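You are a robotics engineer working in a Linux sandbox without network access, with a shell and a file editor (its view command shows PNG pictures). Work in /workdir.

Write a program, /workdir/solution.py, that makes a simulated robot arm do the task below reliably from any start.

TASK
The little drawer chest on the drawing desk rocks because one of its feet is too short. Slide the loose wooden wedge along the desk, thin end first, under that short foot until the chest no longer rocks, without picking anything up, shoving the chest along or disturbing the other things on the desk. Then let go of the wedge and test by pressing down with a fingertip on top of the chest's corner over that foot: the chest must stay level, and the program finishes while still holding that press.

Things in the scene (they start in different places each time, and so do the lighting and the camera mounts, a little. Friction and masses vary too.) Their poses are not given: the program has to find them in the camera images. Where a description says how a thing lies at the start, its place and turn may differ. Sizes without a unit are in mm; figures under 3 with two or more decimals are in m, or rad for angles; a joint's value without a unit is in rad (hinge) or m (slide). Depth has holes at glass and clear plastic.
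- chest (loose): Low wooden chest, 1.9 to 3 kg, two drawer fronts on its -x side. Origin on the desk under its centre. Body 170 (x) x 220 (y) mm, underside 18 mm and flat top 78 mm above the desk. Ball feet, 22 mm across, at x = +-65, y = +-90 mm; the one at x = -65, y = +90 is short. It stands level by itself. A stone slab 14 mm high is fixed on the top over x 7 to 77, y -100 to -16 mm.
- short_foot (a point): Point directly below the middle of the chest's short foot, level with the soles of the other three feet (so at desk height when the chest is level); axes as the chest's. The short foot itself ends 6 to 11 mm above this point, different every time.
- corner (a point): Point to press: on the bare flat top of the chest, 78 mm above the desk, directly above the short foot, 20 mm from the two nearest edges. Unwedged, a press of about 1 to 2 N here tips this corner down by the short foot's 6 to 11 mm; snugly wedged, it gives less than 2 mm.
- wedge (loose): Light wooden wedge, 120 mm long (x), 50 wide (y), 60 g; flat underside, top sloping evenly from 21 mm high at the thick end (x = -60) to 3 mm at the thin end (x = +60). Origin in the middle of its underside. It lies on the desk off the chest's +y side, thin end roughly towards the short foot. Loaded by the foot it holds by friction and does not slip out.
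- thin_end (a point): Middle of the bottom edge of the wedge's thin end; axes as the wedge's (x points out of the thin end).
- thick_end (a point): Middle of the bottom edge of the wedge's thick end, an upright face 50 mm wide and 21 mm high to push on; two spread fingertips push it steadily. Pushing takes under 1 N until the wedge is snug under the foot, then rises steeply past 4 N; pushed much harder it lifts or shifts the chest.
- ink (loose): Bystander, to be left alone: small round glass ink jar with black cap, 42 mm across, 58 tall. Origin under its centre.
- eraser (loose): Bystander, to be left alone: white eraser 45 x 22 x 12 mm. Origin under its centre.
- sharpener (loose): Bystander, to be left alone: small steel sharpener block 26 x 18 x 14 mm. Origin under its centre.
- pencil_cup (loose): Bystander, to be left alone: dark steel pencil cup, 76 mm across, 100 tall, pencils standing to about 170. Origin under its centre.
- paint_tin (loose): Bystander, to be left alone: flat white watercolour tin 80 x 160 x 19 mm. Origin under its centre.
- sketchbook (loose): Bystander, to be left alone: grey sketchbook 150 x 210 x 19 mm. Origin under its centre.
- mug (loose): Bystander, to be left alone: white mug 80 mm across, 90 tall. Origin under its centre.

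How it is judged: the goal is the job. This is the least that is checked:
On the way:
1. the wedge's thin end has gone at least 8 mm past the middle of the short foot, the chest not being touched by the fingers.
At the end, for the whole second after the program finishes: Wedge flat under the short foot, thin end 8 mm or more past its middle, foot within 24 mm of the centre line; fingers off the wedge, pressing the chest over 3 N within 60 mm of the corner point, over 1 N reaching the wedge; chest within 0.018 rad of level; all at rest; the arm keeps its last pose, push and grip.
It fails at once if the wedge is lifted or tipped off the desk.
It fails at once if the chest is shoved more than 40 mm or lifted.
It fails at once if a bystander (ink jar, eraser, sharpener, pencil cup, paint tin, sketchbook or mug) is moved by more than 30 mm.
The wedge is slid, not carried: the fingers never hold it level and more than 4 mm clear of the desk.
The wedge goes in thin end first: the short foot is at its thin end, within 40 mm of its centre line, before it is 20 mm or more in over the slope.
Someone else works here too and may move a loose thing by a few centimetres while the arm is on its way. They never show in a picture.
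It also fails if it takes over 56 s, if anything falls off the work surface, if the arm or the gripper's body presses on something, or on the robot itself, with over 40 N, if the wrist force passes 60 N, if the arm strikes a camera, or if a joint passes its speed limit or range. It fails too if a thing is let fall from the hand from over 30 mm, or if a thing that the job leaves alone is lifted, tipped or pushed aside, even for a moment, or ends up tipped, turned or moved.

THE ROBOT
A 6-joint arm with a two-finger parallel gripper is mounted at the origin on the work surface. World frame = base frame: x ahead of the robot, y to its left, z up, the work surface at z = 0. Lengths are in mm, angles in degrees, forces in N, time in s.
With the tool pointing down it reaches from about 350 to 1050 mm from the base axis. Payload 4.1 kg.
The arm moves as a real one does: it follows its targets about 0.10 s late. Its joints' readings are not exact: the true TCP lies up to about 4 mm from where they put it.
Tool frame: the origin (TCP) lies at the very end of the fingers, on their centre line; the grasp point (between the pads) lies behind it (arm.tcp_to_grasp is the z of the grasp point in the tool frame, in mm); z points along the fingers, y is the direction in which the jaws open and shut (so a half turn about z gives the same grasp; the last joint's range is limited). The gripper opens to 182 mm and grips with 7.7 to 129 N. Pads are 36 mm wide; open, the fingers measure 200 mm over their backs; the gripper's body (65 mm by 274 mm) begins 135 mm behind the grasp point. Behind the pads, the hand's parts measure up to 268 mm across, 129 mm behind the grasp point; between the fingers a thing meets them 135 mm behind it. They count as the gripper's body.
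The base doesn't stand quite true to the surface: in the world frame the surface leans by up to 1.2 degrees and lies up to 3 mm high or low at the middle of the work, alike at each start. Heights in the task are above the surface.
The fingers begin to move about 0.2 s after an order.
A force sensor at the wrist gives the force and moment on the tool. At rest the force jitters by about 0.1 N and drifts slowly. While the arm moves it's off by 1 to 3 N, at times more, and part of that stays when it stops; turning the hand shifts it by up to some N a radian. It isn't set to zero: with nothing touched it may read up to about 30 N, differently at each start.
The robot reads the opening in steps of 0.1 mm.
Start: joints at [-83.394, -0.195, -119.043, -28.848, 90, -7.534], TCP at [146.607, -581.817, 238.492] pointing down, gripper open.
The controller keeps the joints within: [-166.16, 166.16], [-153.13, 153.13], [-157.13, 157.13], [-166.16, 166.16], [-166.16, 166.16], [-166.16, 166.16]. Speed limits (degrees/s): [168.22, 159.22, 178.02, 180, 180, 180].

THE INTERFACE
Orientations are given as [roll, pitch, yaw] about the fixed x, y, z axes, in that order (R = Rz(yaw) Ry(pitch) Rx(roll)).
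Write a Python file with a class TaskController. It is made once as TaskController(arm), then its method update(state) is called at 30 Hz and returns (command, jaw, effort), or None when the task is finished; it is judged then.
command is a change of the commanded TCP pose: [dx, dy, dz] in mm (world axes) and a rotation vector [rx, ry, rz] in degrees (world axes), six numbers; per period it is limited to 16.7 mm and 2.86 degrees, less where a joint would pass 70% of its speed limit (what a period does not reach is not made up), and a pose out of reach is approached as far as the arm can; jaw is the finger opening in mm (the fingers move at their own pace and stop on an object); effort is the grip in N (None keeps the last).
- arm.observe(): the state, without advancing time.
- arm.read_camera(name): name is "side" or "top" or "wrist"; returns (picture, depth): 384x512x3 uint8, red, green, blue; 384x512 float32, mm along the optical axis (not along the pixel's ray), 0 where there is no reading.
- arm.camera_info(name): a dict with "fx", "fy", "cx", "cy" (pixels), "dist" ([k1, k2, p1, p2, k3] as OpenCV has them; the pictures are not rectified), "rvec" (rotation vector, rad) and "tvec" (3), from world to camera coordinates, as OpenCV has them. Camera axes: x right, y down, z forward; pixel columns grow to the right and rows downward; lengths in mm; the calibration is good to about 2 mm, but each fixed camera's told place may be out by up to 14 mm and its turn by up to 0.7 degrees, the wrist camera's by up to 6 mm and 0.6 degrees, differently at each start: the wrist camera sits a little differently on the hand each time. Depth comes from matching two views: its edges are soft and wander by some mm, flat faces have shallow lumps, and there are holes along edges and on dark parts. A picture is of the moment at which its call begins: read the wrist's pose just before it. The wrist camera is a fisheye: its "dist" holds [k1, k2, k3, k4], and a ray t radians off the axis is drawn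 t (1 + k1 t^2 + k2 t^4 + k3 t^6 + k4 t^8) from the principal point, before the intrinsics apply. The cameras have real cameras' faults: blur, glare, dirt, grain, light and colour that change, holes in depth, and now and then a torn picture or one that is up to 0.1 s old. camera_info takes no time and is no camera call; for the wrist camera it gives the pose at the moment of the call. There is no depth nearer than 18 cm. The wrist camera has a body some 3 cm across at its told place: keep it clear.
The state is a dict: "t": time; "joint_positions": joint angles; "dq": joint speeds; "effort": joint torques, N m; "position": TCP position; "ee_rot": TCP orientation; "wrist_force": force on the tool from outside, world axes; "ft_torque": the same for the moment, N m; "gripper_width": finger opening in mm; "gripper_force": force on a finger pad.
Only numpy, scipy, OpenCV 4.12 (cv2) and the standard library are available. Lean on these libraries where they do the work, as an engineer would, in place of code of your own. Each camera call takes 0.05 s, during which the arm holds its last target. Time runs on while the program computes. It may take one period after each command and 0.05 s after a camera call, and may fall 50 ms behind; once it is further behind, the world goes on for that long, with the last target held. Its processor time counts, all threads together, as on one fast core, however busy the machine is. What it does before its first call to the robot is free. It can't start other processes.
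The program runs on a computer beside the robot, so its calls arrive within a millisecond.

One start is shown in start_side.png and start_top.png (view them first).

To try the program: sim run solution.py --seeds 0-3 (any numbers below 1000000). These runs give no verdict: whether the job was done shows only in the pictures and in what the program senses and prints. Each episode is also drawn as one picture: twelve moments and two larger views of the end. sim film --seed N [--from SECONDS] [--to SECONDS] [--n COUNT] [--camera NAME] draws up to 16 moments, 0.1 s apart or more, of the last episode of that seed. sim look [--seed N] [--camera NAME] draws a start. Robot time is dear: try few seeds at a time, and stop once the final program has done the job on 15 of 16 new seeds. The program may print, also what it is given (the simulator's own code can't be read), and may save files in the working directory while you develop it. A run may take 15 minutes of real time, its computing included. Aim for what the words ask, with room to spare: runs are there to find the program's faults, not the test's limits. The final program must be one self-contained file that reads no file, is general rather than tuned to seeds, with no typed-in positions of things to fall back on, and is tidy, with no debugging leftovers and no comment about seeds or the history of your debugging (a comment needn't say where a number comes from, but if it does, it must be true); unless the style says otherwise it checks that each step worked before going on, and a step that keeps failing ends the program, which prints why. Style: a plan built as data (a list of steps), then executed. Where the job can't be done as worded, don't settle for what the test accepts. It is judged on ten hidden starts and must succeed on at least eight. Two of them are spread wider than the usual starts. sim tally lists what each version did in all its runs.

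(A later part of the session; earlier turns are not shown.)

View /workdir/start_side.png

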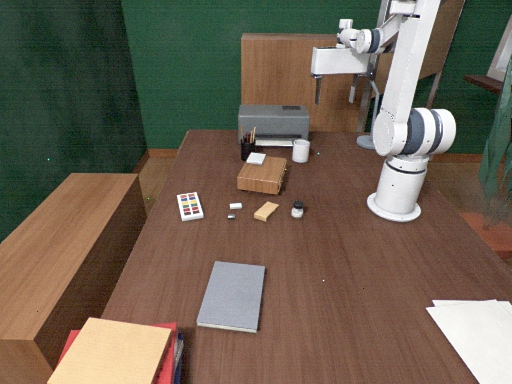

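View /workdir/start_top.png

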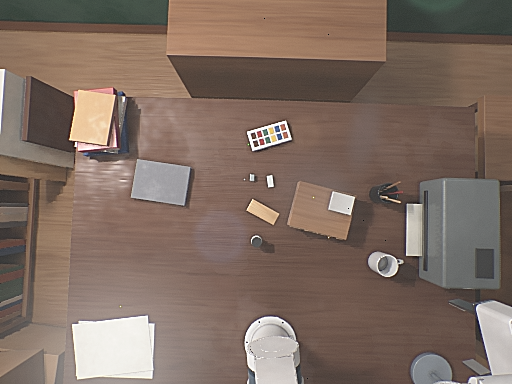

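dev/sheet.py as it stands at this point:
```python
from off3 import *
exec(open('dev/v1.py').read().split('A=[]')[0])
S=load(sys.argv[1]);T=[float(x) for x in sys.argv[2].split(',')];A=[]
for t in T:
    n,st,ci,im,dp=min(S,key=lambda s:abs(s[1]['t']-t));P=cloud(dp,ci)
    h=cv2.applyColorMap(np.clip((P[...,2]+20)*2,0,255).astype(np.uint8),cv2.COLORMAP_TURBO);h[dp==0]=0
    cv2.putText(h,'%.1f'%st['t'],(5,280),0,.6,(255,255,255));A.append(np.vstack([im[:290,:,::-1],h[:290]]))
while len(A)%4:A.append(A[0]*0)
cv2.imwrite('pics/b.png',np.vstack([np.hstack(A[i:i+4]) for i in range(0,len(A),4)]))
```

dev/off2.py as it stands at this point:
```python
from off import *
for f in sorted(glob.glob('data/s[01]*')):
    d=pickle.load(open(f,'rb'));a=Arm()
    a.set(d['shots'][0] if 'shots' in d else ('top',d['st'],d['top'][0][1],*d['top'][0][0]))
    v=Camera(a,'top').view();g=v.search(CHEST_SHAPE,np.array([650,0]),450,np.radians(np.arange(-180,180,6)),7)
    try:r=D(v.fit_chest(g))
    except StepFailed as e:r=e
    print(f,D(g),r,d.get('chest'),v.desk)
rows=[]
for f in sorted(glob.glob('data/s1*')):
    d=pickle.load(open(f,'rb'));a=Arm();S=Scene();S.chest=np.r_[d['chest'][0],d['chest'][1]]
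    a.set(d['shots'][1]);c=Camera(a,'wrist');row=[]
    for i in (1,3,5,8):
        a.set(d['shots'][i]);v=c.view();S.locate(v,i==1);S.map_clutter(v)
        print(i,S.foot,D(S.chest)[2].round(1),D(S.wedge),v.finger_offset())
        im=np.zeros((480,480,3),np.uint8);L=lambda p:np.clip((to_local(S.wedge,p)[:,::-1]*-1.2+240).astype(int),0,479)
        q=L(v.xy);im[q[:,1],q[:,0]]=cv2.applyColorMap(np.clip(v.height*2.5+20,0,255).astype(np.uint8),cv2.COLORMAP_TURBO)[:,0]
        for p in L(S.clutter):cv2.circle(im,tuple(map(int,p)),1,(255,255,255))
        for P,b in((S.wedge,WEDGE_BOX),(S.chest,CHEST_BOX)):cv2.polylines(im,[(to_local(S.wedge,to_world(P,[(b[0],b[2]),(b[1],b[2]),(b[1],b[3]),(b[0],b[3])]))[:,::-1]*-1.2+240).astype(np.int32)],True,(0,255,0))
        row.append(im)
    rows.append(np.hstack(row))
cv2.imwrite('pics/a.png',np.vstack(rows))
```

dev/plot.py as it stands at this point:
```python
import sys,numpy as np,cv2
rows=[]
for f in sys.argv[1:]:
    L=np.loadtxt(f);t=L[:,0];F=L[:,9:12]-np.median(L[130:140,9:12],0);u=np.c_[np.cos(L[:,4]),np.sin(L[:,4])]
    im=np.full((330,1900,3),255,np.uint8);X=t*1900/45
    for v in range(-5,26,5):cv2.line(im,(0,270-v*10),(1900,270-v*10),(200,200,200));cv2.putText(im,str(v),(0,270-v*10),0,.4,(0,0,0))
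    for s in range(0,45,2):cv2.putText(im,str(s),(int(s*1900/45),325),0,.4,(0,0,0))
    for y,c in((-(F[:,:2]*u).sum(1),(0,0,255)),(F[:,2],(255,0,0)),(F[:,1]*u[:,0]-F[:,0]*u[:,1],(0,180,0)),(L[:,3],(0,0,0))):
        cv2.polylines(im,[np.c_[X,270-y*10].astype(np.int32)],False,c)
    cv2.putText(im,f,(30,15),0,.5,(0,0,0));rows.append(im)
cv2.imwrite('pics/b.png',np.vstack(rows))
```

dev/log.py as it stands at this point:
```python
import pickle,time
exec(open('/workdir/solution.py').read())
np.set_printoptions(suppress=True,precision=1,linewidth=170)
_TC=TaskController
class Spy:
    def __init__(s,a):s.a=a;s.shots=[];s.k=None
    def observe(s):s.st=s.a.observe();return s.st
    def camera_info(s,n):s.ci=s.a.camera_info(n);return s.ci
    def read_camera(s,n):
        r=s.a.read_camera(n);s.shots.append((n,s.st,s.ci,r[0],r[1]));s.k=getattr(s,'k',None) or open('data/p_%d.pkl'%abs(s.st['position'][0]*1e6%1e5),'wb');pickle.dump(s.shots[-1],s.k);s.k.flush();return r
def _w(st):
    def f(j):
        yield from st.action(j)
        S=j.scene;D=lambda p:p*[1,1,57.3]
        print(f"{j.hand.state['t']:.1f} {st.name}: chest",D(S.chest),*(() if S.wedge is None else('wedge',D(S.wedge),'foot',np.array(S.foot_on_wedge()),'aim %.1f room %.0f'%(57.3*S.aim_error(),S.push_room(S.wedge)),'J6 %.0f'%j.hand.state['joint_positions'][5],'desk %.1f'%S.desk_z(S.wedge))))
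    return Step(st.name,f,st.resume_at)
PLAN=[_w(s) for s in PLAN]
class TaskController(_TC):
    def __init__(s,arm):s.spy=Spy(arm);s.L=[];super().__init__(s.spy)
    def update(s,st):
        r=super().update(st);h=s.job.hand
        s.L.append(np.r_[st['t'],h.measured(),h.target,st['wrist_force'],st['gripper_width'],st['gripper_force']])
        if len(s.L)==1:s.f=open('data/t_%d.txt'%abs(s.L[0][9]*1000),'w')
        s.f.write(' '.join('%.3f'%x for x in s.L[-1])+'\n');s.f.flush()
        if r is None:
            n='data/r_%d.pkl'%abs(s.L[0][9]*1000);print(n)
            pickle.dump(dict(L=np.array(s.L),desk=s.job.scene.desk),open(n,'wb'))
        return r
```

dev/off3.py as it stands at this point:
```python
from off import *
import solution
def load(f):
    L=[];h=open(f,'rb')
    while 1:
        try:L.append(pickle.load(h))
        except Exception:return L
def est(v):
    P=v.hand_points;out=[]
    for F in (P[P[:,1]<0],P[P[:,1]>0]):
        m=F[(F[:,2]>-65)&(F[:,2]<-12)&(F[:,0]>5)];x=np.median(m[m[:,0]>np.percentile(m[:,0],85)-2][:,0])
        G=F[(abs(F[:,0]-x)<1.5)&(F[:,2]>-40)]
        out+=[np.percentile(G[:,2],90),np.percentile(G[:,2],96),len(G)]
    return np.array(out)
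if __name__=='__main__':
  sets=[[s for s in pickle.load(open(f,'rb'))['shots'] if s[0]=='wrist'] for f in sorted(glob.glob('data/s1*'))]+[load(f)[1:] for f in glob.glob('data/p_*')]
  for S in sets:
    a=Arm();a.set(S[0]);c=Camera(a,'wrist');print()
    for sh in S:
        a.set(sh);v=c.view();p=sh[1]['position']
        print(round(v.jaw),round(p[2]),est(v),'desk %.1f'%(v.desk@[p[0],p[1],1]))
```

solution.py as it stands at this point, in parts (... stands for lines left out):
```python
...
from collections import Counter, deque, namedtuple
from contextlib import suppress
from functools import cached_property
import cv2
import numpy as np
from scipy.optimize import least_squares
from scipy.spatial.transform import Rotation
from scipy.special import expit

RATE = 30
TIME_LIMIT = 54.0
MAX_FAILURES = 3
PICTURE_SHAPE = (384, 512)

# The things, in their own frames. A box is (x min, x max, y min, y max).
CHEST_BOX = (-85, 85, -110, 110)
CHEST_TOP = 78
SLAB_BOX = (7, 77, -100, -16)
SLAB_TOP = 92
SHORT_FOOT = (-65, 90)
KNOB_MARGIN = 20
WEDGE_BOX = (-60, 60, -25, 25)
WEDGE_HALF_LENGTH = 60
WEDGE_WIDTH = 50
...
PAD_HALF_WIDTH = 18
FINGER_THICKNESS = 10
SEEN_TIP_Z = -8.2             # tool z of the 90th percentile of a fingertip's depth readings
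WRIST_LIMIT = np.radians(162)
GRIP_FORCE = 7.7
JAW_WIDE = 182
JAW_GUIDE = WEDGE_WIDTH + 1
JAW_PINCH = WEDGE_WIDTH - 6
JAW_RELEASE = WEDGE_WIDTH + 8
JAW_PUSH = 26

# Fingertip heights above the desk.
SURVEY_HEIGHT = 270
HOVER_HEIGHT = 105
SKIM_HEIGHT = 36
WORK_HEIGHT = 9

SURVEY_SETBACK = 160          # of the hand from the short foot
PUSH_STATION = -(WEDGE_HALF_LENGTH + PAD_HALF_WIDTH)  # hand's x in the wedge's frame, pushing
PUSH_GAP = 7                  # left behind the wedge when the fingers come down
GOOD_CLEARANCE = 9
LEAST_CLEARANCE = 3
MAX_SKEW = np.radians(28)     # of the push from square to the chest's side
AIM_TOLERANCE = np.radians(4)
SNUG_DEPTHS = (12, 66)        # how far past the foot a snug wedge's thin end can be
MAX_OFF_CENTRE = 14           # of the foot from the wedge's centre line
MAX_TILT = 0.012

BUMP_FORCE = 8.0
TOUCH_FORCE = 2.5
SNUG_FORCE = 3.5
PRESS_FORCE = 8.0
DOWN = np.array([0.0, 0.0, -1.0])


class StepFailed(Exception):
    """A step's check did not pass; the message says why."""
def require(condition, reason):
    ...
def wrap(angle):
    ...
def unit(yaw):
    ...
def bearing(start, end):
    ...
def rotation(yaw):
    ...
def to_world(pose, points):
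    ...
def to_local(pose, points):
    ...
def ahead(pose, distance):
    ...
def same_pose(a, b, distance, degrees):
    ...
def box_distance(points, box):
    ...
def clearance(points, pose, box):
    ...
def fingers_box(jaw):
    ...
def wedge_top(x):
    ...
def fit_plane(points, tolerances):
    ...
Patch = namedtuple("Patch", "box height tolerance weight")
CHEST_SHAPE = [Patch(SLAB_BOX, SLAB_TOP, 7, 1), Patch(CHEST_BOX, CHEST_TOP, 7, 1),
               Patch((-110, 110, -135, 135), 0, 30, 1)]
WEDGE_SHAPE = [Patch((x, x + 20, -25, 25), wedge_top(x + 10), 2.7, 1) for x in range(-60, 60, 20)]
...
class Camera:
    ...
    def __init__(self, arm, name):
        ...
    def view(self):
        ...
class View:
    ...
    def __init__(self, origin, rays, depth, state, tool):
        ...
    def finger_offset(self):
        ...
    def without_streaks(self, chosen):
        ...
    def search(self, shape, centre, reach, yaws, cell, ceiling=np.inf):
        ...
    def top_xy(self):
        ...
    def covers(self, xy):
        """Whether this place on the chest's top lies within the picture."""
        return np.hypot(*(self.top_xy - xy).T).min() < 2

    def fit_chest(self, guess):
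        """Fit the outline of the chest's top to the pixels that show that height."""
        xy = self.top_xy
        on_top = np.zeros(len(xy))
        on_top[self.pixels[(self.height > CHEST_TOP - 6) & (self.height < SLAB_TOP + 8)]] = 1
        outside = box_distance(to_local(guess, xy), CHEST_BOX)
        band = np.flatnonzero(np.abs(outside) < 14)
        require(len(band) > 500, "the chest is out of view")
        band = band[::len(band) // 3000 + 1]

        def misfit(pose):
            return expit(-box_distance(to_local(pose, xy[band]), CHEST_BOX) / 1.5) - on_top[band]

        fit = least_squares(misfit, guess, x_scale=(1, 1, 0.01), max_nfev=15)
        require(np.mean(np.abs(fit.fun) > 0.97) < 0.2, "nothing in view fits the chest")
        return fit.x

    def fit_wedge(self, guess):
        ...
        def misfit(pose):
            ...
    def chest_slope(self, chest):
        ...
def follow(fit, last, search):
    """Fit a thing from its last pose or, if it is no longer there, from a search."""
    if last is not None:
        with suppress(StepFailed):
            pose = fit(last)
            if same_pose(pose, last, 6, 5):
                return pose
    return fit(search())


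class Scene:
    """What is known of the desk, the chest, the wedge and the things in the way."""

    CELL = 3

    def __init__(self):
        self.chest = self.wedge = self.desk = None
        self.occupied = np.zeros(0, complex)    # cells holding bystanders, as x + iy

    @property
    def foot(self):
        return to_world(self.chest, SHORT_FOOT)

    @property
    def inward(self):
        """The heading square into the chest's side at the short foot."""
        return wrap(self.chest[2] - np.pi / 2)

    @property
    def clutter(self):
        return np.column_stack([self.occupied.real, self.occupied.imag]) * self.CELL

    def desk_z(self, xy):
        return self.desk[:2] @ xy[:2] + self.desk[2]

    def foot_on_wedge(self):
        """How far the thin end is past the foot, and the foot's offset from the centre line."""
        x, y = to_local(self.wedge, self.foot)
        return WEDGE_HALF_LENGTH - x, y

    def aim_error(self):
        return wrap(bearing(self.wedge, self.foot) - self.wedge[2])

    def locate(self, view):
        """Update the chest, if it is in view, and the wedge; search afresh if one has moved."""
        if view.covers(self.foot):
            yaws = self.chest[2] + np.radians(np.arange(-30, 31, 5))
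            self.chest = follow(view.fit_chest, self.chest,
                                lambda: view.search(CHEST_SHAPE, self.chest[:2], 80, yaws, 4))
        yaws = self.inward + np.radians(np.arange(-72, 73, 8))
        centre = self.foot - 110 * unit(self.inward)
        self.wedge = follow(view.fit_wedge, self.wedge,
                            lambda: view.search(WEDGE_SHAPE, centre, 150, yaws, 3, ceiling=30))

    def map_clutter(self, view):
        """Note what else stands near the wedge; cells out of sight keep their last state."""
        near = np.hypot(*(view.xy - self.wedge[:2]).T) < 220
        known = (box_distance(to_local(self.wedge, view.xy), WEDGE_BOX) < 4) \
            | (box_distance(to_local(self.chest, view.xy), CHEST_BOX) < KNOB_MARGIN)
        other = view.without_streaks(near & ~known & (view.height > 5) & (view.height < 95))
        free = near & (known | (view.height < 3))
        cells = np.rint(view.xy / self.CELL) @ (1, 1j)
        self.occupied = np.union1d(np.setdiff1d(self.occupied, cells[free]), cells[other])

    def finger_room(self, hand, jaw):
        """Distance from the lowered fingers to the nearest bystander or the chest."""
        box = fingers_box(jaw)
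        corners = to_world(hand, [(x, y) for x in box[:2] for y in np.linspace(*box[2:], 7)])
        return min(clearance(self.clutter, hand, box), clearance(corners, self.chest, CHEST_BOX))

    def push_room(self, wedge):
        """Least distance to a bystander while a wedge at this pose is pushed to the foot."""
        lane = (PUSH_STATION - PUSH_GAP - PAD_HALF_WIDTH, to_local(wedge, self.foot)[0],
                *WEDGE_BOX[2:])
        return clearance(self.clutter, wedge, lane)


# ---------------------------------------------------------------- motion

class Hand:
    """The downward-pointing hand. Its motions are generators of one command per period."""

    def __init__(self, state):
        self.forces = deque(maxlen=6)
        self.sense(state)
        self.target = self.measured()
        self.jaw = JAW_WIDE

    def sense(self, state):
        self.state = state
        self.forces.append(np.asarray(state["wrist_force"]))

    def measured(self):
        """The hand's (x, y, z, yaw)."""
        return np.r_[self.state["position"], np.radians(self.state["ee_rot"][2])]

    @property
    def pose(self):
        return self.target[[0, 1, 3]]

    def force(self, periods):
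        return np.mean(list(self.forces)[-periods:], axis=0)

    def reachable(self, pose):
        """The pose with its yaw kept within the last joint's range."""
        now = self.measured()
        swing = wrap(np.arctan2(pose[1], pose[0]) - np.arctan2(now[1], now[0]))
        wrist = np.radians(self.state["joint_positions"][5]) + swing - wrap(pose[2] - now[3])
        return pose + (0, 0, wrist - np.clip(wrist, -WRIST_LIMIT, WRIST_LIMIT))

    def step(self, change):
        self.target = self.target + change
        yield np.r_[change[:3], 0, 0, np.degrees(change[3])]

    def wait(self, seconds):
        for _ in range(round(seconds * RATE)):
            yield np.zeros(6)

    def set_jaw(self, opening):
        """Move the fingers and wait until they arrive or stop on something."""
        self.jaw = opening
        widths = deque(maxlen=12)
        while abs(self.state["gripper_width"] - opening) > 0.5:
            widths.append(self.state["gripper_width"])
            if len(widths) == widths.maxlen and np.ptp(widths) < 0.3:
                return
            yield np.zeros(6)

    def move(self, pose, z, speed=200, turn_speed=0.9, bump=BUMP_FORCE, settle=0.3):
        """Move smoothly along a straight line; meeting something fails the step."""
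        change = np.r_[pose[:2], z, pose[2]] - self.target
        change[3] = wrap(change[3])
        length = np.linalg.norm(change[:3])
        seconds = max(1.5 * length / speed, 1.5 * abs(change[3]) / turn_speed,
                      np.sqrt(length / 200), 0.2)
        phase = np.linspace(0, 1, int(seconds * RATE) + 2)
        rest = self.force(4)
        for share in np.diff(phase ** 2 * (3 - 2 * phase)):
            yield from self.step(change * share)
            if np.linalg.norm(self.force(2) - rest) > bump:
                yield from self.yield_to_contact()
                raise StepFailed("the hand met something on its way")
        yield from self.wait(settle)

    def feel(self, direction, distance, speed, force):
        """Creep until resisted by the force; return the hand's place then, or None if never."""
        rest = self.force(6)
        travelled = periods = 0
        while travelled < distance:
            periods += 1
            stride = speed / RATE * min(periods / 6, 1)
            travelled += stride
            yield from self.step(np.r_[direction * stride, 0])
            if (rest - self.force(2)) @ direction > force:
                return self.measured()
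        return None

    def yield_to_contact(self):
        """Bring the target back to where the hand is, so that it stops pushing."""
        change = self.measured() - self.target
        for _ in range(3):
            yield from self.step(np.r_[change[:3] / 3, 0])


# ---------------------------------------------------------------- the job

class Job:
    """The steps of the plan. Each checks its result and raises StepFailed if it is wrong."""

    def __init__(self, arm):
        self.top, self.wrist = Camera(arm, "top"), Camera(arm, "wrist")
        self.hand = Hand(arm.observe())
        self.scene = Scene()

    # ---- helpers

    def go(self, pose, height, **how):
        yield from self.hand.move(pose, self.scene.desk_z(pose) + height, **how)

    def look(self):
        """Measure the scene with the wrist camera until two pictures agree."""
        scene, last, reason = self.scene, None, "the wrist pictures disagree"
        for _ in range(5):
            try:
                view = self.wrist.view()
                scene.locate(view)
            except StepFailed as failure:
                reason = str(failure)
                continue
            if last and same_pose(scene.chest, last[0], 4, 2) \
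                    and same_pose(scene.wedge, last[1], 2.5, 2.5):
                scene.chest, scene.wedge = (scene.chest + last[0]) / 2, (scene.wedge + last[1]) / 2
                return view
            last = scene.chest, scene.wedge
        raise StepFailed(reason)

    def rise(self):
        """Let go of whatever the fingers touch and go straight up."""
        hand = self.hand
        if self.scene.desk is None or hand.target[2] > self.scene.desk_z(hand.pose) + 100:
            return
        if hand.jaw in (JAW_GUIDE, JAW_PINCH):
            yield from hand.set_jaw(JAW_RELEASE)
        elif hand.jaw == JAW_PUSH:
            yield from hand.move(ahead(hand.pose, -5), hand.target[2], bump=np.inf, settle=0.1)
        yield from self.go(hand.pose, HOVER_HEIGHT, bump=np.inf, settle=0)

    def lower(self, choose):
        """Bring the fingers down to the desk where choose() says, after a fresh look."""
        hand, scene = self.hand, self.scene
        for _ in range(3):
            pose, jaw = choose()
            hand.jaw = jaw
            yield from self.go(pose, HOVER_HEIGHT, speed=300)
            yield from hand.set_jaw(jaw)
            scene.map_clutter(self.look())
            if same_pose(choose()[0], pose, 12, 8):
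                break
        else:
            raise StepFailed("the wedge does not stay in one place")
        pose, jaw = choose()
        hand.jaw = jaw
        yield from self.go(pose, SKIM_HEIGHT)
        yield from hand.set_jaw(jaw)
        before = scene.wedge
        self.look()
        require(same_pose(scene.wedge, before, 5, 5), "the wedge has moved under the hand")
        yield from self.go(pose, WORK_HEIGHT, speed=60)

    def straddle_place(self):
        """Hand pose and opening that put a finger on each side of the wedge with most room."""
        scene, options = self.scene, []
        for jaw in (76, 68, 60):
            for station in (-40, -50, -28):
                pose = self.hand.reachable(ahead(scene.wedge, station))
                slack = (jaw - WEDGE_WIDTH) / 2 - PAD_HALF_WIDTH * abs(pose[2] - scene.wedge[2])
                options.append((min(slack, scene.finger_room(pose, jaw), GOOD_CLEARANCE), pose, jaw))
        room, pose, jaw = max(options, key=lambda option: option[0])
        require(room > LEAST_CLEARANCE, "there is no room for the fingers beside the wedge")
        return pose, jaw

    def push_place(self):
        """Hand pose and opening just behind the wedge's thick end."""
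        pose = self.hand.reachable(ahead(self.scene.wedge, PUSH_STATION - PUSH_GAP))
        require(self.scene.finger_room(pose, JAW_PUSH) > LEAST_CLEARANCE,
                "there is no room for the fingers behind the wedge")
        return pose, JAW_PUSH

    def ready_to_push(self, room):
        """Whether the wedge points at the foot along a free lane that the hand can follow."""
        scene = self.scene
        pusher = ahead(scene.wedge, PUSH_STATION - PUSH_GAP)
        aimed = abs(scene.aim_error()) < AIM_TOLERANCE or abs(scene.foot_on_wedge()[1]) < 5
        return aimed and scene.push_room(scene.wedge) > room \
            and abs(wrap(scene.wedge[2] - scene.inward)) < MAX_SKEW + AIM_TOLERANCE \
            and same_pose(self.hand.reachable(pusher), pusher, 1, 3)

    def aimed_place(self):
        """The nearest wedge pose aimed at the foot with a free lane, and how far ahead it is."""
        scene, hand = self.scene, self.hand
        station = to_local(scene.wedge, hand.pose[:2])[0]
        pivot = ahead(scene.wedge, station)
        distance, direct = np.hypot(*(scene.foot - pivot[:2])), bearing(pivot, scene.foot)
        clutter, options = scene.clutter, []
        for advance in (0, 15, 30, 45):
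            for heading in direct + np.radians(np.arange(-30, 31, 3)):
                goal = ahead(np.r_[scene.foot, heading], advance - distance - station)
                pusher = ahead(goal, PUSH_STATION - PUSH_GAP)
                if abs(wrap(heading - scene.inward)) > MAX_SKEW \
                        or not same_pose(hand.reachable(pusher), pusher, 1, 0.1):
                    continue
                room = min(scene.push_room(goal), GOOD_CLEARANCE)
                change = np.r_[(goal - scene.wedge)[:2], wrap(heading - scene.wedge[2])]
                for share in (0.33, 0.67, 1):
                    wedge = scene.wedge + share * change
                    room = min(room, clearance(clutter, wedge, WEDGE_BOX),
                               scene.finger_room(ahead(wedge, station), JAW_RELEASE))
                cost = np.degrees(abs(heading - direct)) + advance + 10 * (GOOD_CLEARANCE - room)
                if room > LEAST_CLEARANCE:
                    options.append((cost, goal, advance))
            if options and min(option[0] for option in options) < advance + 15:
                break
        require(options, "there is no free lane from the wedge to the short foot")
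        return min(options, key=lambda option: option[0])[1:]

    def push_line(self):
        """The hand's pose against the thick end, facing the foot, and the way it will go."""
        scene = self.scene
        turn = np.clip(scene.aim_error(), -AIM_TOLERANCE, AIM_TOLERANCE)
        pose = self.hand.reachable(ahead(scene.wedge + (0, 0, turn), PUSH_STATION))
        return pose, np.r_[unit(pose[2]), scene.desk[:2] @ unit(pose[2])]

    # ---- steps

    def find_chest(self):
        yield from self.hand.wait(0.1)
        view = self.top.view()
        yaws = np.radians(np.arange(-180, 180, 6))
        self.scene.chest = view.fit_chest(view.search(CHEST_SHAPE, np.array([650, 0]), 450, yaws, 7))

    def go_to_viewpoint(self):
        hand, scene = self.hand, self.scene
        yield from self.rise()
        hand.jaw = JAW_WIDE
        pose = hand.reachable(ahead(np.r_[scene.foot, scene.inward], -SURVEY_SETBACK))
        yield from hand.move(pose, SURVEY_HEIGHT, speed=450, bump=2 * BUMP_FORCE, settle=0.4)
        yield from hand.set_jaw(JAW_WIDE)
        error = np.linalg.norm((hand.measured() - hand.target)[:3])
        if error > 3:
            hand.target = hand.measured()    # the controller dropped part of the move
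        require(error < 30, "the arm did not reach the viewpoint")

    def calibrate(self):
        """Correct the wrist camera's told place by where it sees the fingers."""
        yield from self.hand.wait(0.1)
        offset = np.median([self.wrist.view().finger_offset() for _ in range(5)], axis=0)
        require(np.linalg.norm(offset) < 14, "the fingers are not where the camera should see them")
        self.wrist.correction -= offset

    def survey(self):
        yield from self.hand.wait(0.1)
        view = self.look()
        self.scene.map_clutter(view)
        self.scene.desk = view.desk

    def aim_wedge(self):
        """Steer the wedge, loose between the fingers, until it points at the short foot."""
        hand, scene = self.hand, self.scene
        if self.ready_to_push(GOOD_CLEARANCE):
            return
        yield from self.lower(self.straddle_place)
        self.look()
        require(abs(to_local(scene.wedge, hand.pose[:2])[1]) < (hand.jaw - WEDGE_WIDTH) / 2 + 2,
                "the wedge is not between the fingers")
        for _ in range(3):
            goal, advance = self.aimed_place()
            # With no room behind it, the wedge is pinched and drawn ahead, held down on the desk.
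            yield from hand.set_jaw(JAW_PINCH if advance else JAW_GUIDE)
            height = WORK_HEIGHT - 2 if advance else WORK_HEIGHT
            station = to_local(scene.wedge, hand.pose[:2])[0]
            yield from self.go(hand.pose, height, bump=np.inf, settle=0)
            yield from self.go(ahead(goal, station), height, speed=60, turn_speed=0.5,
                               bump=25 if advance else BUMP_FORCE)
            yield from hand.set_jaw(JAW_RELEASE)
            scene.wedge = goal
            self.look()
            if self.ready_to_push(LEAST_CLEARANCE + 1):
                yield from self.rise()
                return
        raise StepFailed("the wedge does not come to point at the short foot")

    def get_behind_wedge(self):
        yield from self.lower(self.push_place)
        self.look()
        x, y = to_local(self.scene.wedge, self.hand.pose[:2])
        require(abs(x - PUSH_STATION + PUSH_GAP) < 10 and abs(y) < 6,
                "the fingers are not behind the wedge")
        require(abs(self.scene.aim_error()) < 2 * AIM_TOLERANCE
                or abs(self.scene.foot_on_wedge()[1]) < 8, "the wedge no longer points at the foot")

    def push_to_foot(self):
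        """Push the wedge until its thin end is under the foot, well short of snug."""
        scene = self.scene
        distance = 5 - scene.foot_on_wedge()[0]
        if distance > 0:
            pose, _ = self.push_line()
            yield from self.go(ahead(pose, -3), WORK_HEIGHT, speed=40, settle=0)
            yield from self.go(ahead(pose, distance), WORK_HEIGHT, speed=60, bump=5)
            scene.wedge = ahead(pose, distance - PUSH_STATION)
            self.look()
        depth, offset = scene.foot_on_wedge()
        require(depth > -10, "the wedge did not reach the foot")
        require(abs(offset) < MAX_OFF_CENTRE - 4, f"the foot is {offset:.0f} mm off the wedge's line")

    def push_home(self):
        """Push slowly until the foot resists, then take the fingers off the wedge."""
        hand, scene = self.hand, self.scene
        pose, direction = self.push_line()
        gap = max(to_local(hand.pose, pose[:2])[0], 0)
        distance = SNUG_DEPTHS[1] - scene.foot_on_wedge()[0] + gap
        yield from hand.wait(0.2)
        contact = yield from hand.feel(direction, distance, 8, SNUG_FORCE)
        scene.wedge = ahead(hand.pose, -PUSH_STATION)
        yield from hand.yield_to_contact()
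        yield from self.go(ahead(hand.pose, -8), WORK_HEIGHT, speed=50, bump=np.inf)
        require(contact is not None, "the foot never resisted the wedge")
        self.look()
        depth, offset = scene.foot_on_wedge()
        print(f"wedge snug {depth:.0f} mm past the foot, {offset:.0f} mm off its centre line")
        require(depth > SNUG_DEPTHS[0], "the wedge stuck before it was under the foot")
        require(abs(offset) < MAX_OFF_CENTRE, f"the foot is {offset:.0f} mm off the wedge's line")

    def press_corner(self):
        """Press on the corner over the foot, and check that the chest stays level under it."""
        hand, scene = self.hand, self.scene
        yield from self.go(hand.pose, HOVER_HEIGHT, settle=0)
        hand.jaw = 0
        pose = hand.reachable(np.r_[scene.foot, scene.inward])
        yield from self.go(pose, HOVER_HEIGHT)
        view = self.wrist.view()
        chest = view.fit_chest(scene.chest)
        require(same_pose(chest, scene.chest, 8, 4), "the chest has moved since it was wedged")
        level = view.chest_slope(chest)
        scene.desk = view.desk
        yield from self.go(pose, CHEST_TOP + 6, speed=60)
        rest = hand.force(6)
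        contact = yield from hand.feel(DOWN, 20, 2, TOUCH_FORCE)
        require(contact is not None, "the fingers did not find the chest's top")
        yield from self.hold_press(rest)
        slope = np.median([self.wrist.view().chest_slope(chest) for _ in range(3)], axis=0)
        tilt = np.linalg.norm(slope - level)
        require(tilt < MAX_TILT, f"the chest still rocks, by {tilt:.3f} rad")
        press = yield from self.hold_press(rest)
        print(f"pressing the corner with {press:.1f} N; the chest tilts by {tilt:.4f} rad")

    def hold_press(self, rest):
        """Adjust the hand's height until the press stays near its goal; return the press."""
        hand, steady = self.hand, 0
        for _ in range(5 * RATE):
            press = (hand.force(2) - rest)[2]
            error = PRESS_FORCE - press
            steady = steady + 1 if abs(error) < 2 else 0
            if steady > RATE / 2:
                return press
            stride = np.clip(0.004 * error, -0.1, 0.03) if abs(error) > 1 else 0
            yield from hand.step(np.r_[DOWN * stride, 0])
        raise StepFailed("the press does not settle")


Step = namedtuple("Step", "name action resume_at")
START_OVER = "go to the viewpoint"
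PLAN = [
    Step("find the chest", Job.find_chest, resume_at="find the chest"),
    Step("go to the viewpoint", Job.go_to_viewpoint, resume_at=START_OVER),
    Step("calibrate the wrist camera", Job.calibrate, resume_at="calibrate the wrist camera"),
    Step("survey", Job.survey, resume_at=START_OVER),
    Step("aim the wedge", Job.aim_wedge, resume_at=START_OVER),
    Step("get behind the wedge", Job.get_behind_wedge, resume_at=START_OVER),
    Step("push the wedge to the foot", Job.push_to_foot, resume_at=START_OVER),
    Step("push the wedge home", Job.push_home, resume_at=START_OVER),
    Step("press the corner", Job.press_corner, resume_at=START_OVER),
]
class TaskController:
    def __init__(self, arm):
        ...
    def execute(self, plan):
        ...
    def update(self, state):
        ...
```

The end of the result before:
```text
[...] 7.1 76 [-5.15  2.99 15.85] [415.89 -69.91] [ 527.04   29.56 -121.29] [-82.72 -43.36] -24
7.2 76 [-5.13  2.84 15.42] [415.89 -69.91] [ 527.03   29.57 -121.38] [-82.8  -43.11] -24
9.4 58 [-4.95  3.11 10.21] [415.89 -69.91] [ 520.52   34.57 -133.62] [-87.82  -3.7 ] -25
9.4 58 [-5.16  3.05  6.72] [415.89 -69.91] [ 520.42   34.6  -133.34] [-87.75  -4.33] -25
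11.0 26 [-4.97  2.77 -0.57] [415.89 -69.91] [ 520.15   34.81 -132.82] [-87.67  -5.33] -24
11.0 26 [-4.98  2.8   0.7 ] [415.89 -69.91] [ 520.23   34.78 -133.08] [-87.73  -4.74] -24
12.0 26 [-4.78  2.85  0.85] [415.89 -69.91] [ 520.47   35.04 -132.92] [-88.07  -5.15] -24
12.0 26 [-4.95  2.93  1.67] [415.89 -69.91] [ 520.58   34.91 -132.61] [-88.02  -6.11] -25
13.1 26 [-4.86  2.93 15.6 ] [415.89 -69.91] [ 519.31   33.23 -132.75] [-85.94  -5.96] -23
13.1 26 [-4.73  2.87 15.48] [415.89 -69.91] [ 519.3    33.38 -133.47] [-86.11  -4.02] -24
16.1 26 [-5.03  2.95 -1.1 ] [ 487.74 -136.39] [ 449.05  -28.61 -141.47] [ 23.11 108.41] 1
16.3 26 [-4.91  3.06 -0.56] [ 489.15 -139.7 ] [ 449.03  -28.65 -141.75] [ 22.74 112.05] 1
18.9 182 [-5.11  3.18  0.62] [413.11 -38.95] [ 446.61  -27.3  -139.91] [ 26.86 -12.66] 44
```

```bash
cd /workdir; python3 dev/sheet.py data/p_53908.pkl 6.0,7.1,13.1,16.1; cp pics/b.png pics/c.png;  python3 dev/sheet.py data/p_52943.pkl 5.5,7.5,10.6,16.1; python3 -c "
import cv2,numpy as np;cv2.imwrite('pics/b.png',np.vstack([cv2.imread('pics/c.png'),cv2.imread('pics/b.png')]))"
```

View /workdir/pics/b.png

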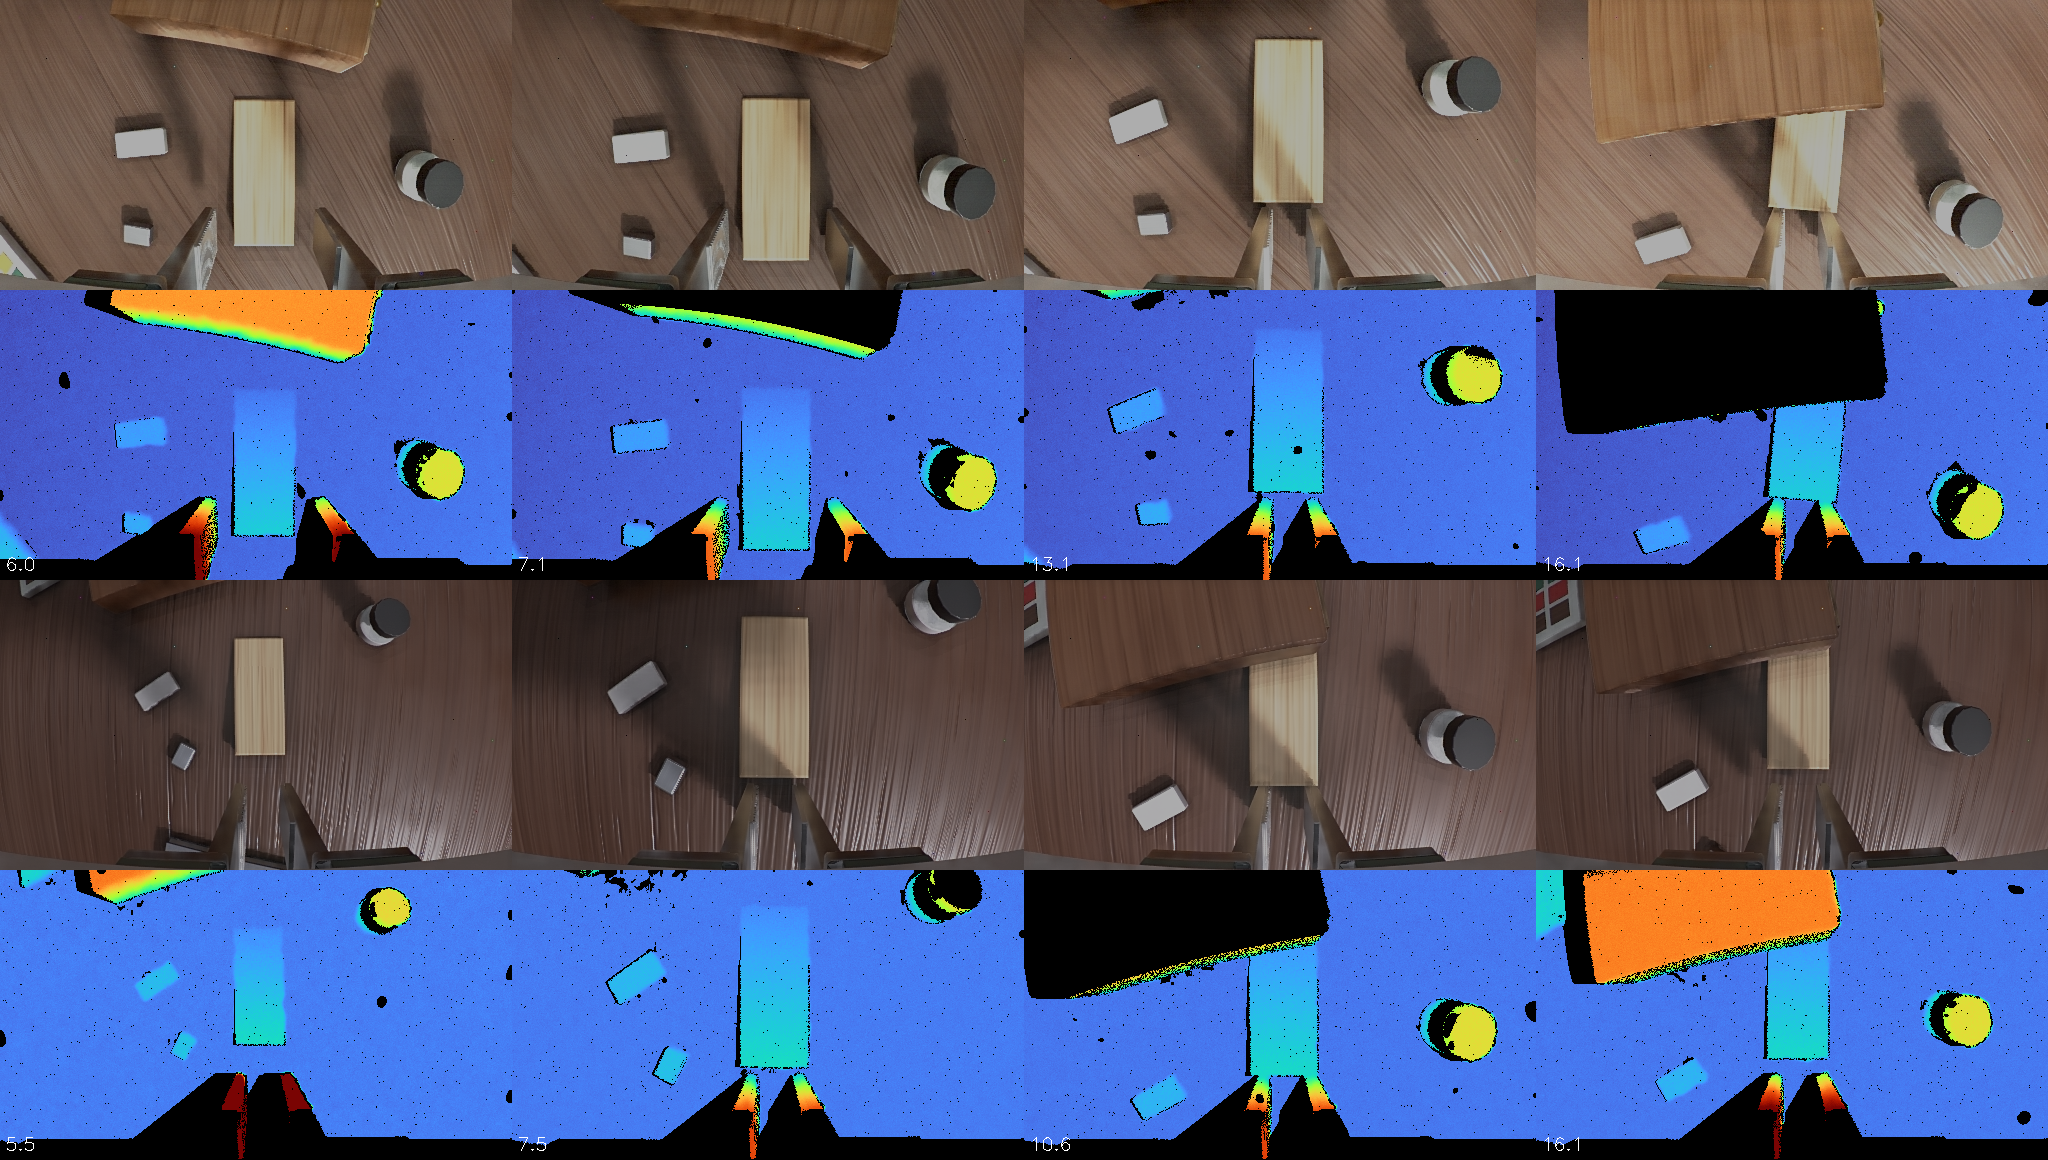

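```bash
cd /workdir; python3 - <<'E'
s=open('solution.py').read()
def R(a,b):
    global s
    assert s.count(a)==1,a
    s=s.replace(a,b)
R('''lies within the picture."""
        return np.hypot(*(self.top_xy - xy).T).min() < 2''','''is in the picture and far enough for depth."""
        return self.origin[2] - CHEST_TOP > LEAST_RANGE and np.hypot(*(self.top_xy - xy).T).min() < 2''')
R("PICTURE_SHAPE = (384, 512)\n","PICTURE_SHAPE = (384, 512)\nLEAST_RANGE = 230             # camera height from which a whole level face has depth\n")
R('''        require(np.mean(np.abs(fit.fun) > 0.97) < 0.2, "nothing in view fits the chest")''',
'''        outside = box_distance(to_local(fit.x, xy[band]), CHEST_BOX)
        inner, outer = on_top[band][outside < -5], on_top[band][outside > 5]
        require(min(len(inner), len(outer)) > 50 and inner.mean() > 0.6 and outer.mean() < 0.25,
                "nothing in view fits the chest")''')
R("SNUG_FORCE = 3.5","SNUG_FORCE = 2.2")
R("SURVEY_SETBACK = 160          # of the hand from the short foot\n","SURVEY_SETBACK = 160          # of the hand from the short foot\nCHECK_SETBACK = 110\nSTAGING_DEPTH = -20           # thin end past the foot, where the aim is checked again\n")
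i=s.index('    def feel(');j=s.index('    def yield_to_contact')
s=s[:i]+'''    def feel(self, direction, distance, speed, force):
        """Creep until a resistance of this force is met and lasts; return whether it was."""
        rest = self.force(6)
        travelled = pace = 0
        while travelled < distance:
            pace = min(pace + speed / 6, speed)
            travelled += pace / RATE
            yield from self.step(np.r_[direction * pace / RATE, 0])
            if (rest - self.force(2)) @ direction > force:
                yield from self.wait(0.2)
                if (rest - self.force(3)) @ direction > 0.7 * force:
                    return True
                pace = 0
        return False

'''+s[j:]
i=s.index('    def get_behind_wedge');j=s.index('    def press_corner')
s=s[:i]+'''    def push_to_chest(self):
        """Push the wedge until its thin end is about under the chest's edge."""
        scene = self.scene
        if scene.foot_on_wedge()[0] > STAGING_DEPTH - 15:
            return
        yield from self.get_behind_wedge()
        yield from self.push_to(STAGING_DEPTH, speed=60)
        yield from self.inspect()
        require(scene.foot_on_wedge()[0] > STAGING_DEPTH - 15, "the wedge did not reach the chest")

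    def push_home(self):
        """Push the wedge on, slowly, until the foot resists; then see how it sits."""
        hand, scene = self.hand, self.scene
        yield from self.get_behind_wedge()
        yield from self.push_to(max(SNUG_DEPTHS[0] - 3, scene.foot_on_wedge()[0] - 3), speed=35)
        forward = unit(hand.pose[2])
        snug = yield from hand.feel(np.r_[forward, scene.desk[:2] @ forward],
                                    SNUG_DEPTHS[1] - scene.foot_on_wedge()[0], 8, SNUG_FORCE)
        scene.wedge = ahead(hand.pose, -PUSH_STATION)
        require(snug, "the foot never resisted the wedge")
        yield from self.inspect()
        depth, offset = scene.foot_on_wedge()
        print(f"wedge snug {depth:.0f} mm past the foot, {offset:.0f} mm off its centre line")
        require(depth > SNUG_DEPTHS[0], "the wedge stuck before it was under the foot")
        require(abs(offset) < MAX_OFF_CENTRE, f"the foot is {offset:.0f} mm off the wedge's line")

'''+s[j:]
i=s.index('    def push_line');j=s.index('    # ---- steps')
s=s[:i]+'''    def get_behind_wedge(self):
        scene = self.scene
        yield from self.lower(self.push_place)
        self.look()
        x, y = to_local(scene.wedge, self.hand.pose[:2])
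        require(abs(x - PUSH_STATION + PUSH_GAP) < 10 and abs(y) < 6,
                "the fingers are not behind the wedge")
        require(abs(scene.aim_error()) < 2 * AIM_TOLERANCE or abs(scene.foot_on_wedge()[1]) < 8,
                "the wedge no longer points at the foot")

    def push_to(self, depth, speed):
        """Push the wedge towards the foot until its thin end is this far past it."""
        scene = self.scene
        turn = np.clip(scene.aim_error(), -AIM_TOLERANCE, AIM_TOLERANCE)
        start = self.hand.reachable(ahead(scene.wedge + (0, 0, turn), PUSH_STATION))
        end = ahead(start, depth - scene.foot_on_wedge()[0])
        yield from self.go(ahead(start, -4), WORK_HEIGHT, speed=40, settle=0.1)
        yield from self.go(end, WORK_HEIGHT, speed=speed, bump=PUSH_BUMP_FORCE)
        scene.wedge = ahead(end, -PUSH_STATION)

    def inspect(self):
        """Let go of the wedge and look at it and the chest together from above."""
        yield from self.rise()
        pose = ahead(np.r_[self.scene.foot, self.hand.pose[2]], -CHECK_SETBACK)
        yield from self.go(pose, HOVER_HEIGHT)
        self.scene.map_clutter(self.look())

'''+s[j:]
R("BUMP_FORCE = 8.0\n","BUMP_FORCE = 8.0\nPUSH_BUMP_FORCE = 3.5\n")
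R('''                yield from self.rise()
                return
        raise StepFailed("the wedge does not come''','''                yield from self.inspect()
                return
        raise StepFailed("the wedge does not come''')
R('''        yield from self.go(hand.pose, HOVER_HEIGHT, settle=0)
        hand.jaw = 0''','''        hand.jaw = 0''')
R('''        contact = yield from hand.feel(DOWN, 20, 2, TOUCH_FORCE)
        require(contact is not None,''','''        touched = yield from hand.feel(DOWN, 20, 2, TOUCH_FORCE)
        require(touched,''')
R('''    Step("get behind the wedge", Job.get_behind_wedge, resume_at=START_OVER),
    Step("push the wedge to the foot", Job.push_to_foot, resume_at=START_OVER),
''','''    Step("push the wedge to the chest", Job.push_to_chest, resume_at=START_OVER),
    Step("correct the aim", Job.aim_wedge, resume_at=START_OVER),
''')
R("ahead(hand.pose, -5), hand.target[2], bump=np.inf, settle=0.1","ahead(hand.pose, -7), hand.target[2], bump=np.inf, settle=0.15")
open('solution.py','w').write(s)
s=open('dev/log.py').read()
s=s.replace("s.ci,r[0],r[1]))","s.ci,cv2.imencode('.jpg',r[0])[1],(r[1]*16).astype(np.uint16)))")
s=s.replace("open('data/p_%d.pkl'%abs(s.st['position'][0]*1e6%1e5),'wb')","open('data/p_%d.pkl'%s.id,'wb')").replace("s.a=a;","s.a=a;s.id=abs(a.observe()['wrist_force'][0]*1000);print('id %d'%s.id);").replace("%abs(s.L[0][9]*1000)","%s.spy.id")
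s=s.replace("            n='data/r_%d.pkl'%s.spy.id;print(n)\n            pickle.dump(dict(L=np.array(s.L),desk=s.job.scene.desk),open(n,'wb'))\n","            print('tip height %.1f'%(h.measured()[2]-s.job.scene.desk_z(h.pose)))\n")
open('dev/log.py','w').write(s)
s=open('dev/off3.py').read()
s=s.replace("try:L.append(pickle.load(h))","try:q=pickle.load(h);L.append((*q[:3],cv2.imdecode(q[3],1),q[4].astype(np.float32)/16))")
open('dev/off3.py','w').write(s)
E
rm data/p_* data/t_*; python3 dev/off2.py | head -10 | cut -c1-100; sim run dev/log.py --seeds 11,22; python3 dev/plot.py data/t_*
```

View /workdir/pics/b.png

```text
data/s0_1799213534964727139.pkl [608. -42. -18.] [602.8  -44.88 -17.24] None [0.01 0.01 0.15]
data/s0_1799213534989477967.pkl [608. -77.  18.] [610.13 -72.29  15.26] None [ 0.    0.   12.71]
data/s0_1799213535004491218.pkl [ 601. -168.  -24.] [ 602.06 -168.13  -27.63] None [-0.    0.01 -2.2
data/s0_1799213535078123550.pkl [629.  -7.   0.] [628.47  -5.83   0.93] None [-0.    0.02 -0.9 ]
data/s0_1799213538583274577.pkl [ 552. -105.  -42.] [ 551.16 -107.9   -41.92] None [-0.    0.01 -7.6
data/s0_1799213538750444017.pkl [566.  14. -18.] [567.61  16.05 -22.45] None [  0.     0.01 -10.24]
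data/s1_402.pkl [ 405. -161.  -42.] [ 405.3  -155.23  -42.53] (array([ 402.63, -156.66]), np.float64
data/s1_496.pkl [503.  49. -18.] [500.78  47.89 -16.58] (array([496.27,  46.47]), np.float64(-0.2874
data/s1_531.pkl [ 538. -175.  -18.] [ 535.31 -176.54  -17.5 ] (array([ 531.6 , -178.09]), np.float64
data/s1_629.pkl [636.  -7.  18.] [635.05  -3.72  16.62] (array([629.89,  -6.77]), np.float64(0.23836
seed 11: ran (55.45 s, 0.17 s of it while the program computed)
  peaks (forces smoothed over 0.04 s; joint_speed as a share of its limit): {'wrist_N': 14.03, 'joint_speed': 0.52}
  printed:
    id 6111
    0.1 find the chest: chest [ 405.7 -156.   -42.4]
    3.1 go to the viewpoint: chest [ 405.7 -156.   -42.4]
    3.2 calibrate the wrist camera: chest [ 405.7 -156.   -42.4]
    3.6 survey: chest [ 417.  -153.7  -42.9] wedge [ 525.3   25.6 -121.3] foot [-48.3 -44.9] aim -22.5 room 57 J6 132 desk -5.6
    11.2 aim the wedge: chest [ 417.2 -154.1  -43.3] wedge [ 516.4   31.2 -138.3] foot [-53.3  -0.2] aim -0.1 room 64 J6 132 desk -5.4
    18.0 push the wedge to the chest: chest [ 417.4 -154.3  -43.3] wedge [ 489.1    9.  -139.2] foot [-18.2   2.8] aim 2.0 room 67 J6 133 desk -5.6
    18.0 correct the aim: chest [ 417.4 -154.3  -43.3] wedge [ 489.1    9.  -139.2] foot [-18.2   2.8] aim 2.0 room 67 J6 133 desk -5.6
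    wedge snug 21 mm past the foot, -2 mm off its centre line
    26.9 push the wedge home: chest [ 417.5 -154.2  -43.3] wedge [ 461.7  -19.6 -137.4] foot [21.4 -2.1] aim -3.2 room 68 J6 133 desk -5.8
    'press the corner' failed at 37.9 s: the press does not settle
    39.8 go to the viewpoint: chest [ 417.5 -154.2  -43.3] wedge [ 461.7  -19.6 -137.4] foot [21.4 -2.1] aim -3.2 room 68 J6 133 desk -5.8
    39.9 calibrate the wrist camera: chest [ 417.5 -154.2  -43.3] wedge [ 461.7  -19.6 -137.4] foot [21.4 -2.1] aim -3.2 room 68 J6 133 desk -5.8
    40.2 survey: chest [ 416.6 -153.5  -42.3] wedge [ 460.   -20.5 -137.6] foot [21.9 -4.2] aim -6.3 room 69 J6 133 desk -5.9
    40.2 aim the wedge: chest [ 416.6 -153.5  -42.3] wedge [ 460.   -20.5 -137.6] foot [21.9 -4.2] aim -6.3 room 69 J6 133 desk -5.9
    40.2 push the wedge to the chest: chest [ 416.6 -153.5  -42.3] wedge [ 460.   -20.5 -137.6] foot [21.9 -4.2] aim -6.3 room 69 J6 133 desk -5.9
    40.2 correct the aim: chest [ 416.6 -153.5  -42.3] wedge [ 460.   -20.5 -137.6] foot [21.9 -4.2] aim -6.3 room 69 J6 133 desk -5.9
    wedge snug 25 mm past the foot, -2 mm off its centre line
    48.2 push the wedge home: chest [ 411.5 -153.5  -40.5] wedge [ 449.7  -23.2 -142.2] foot [24.9 -2.5] aim -4.0 room 66 J6 136 desk -5.9
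    giving up: out of time
    tip height 79.5
seed 22: ran (31.3 s, 0.17 s of it while the program computed)
  peaks (forces smoothed over 0.04 s; joint_speed as a share of its limit): {'wrist_N': 9.04, 'joint_speed': 0.42}
  printed:
    id 3335
    0.1 find the chest: chest [635.   -4.5  18.1]
    3.5 go to the viewpoint: chest [635.   -4.5  18.1]
    3.6 calibrate the wrist camera: chest [635.   -4.5  18.1]
    4.0 survey: chest [641.    3.1  17.1] wedge [534.8 217.3 -86.6] foot [-88.1   8.8] aim 3.4 room 41 J6 87 desk 0.1
    4.0 aim the wedge: chest [641.    3.1  17.1] wedge [534.8 217.3 -86.6] foot [-88.1   8.8] aim 3.4 room 41 J6 87 desk 0.1
    12.1 push the wedge to the chest: chest [640.2   3.6  16.4] wedge [545.3 146.9 -83.4] foot [-15.7  -1.6] aim -1.2 room 48 J6 94 desk 0.1
    12.1 correct the aim: chest [640.2   3.6  16.4] wedge [545.3 146.9 -83.4] foot [-15.7  -1.6] aim -1.2 room 48 J6 94 desk 0.1
    wedge snug 33 mm past the foot, -0 mm off its centre line
    22.2 push the wedge home: chest [640.4   3.6  16.6] wedge [550.5  97.8 -84.9] foot [33.5 -0.5] aim -1.1 room 52 J6 96 desk 0.1
    pressing the corner with 7.4 N; the chest tilts by 0.0007 rad
    30.0 press the corner: chest [640.4   3.6  16.6] wedge [550.5  97.8 -84.9] foot [33.5 -0.5] aim -1.1 room 52 J6 73 desk -1.7
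    done
    tip height 76.2
seed 11 drawn, picture: /workdir/pics/film_17_11.png
seed 22 drawn, picture: /workdir/pics/film_17_22.png
2 run
Traceback (most recent call last):
  File "/workdir/dev/off2.py", line 14, in <module>
    a.set(d['shots'][i]);v=c.view();S.locate(v,i==1);S.map_clutter(v)
                                    ~~~~~~~~^^^^^^^^
TypeError: Scene.locate() takes 2 positional arguments but 3 were given
```

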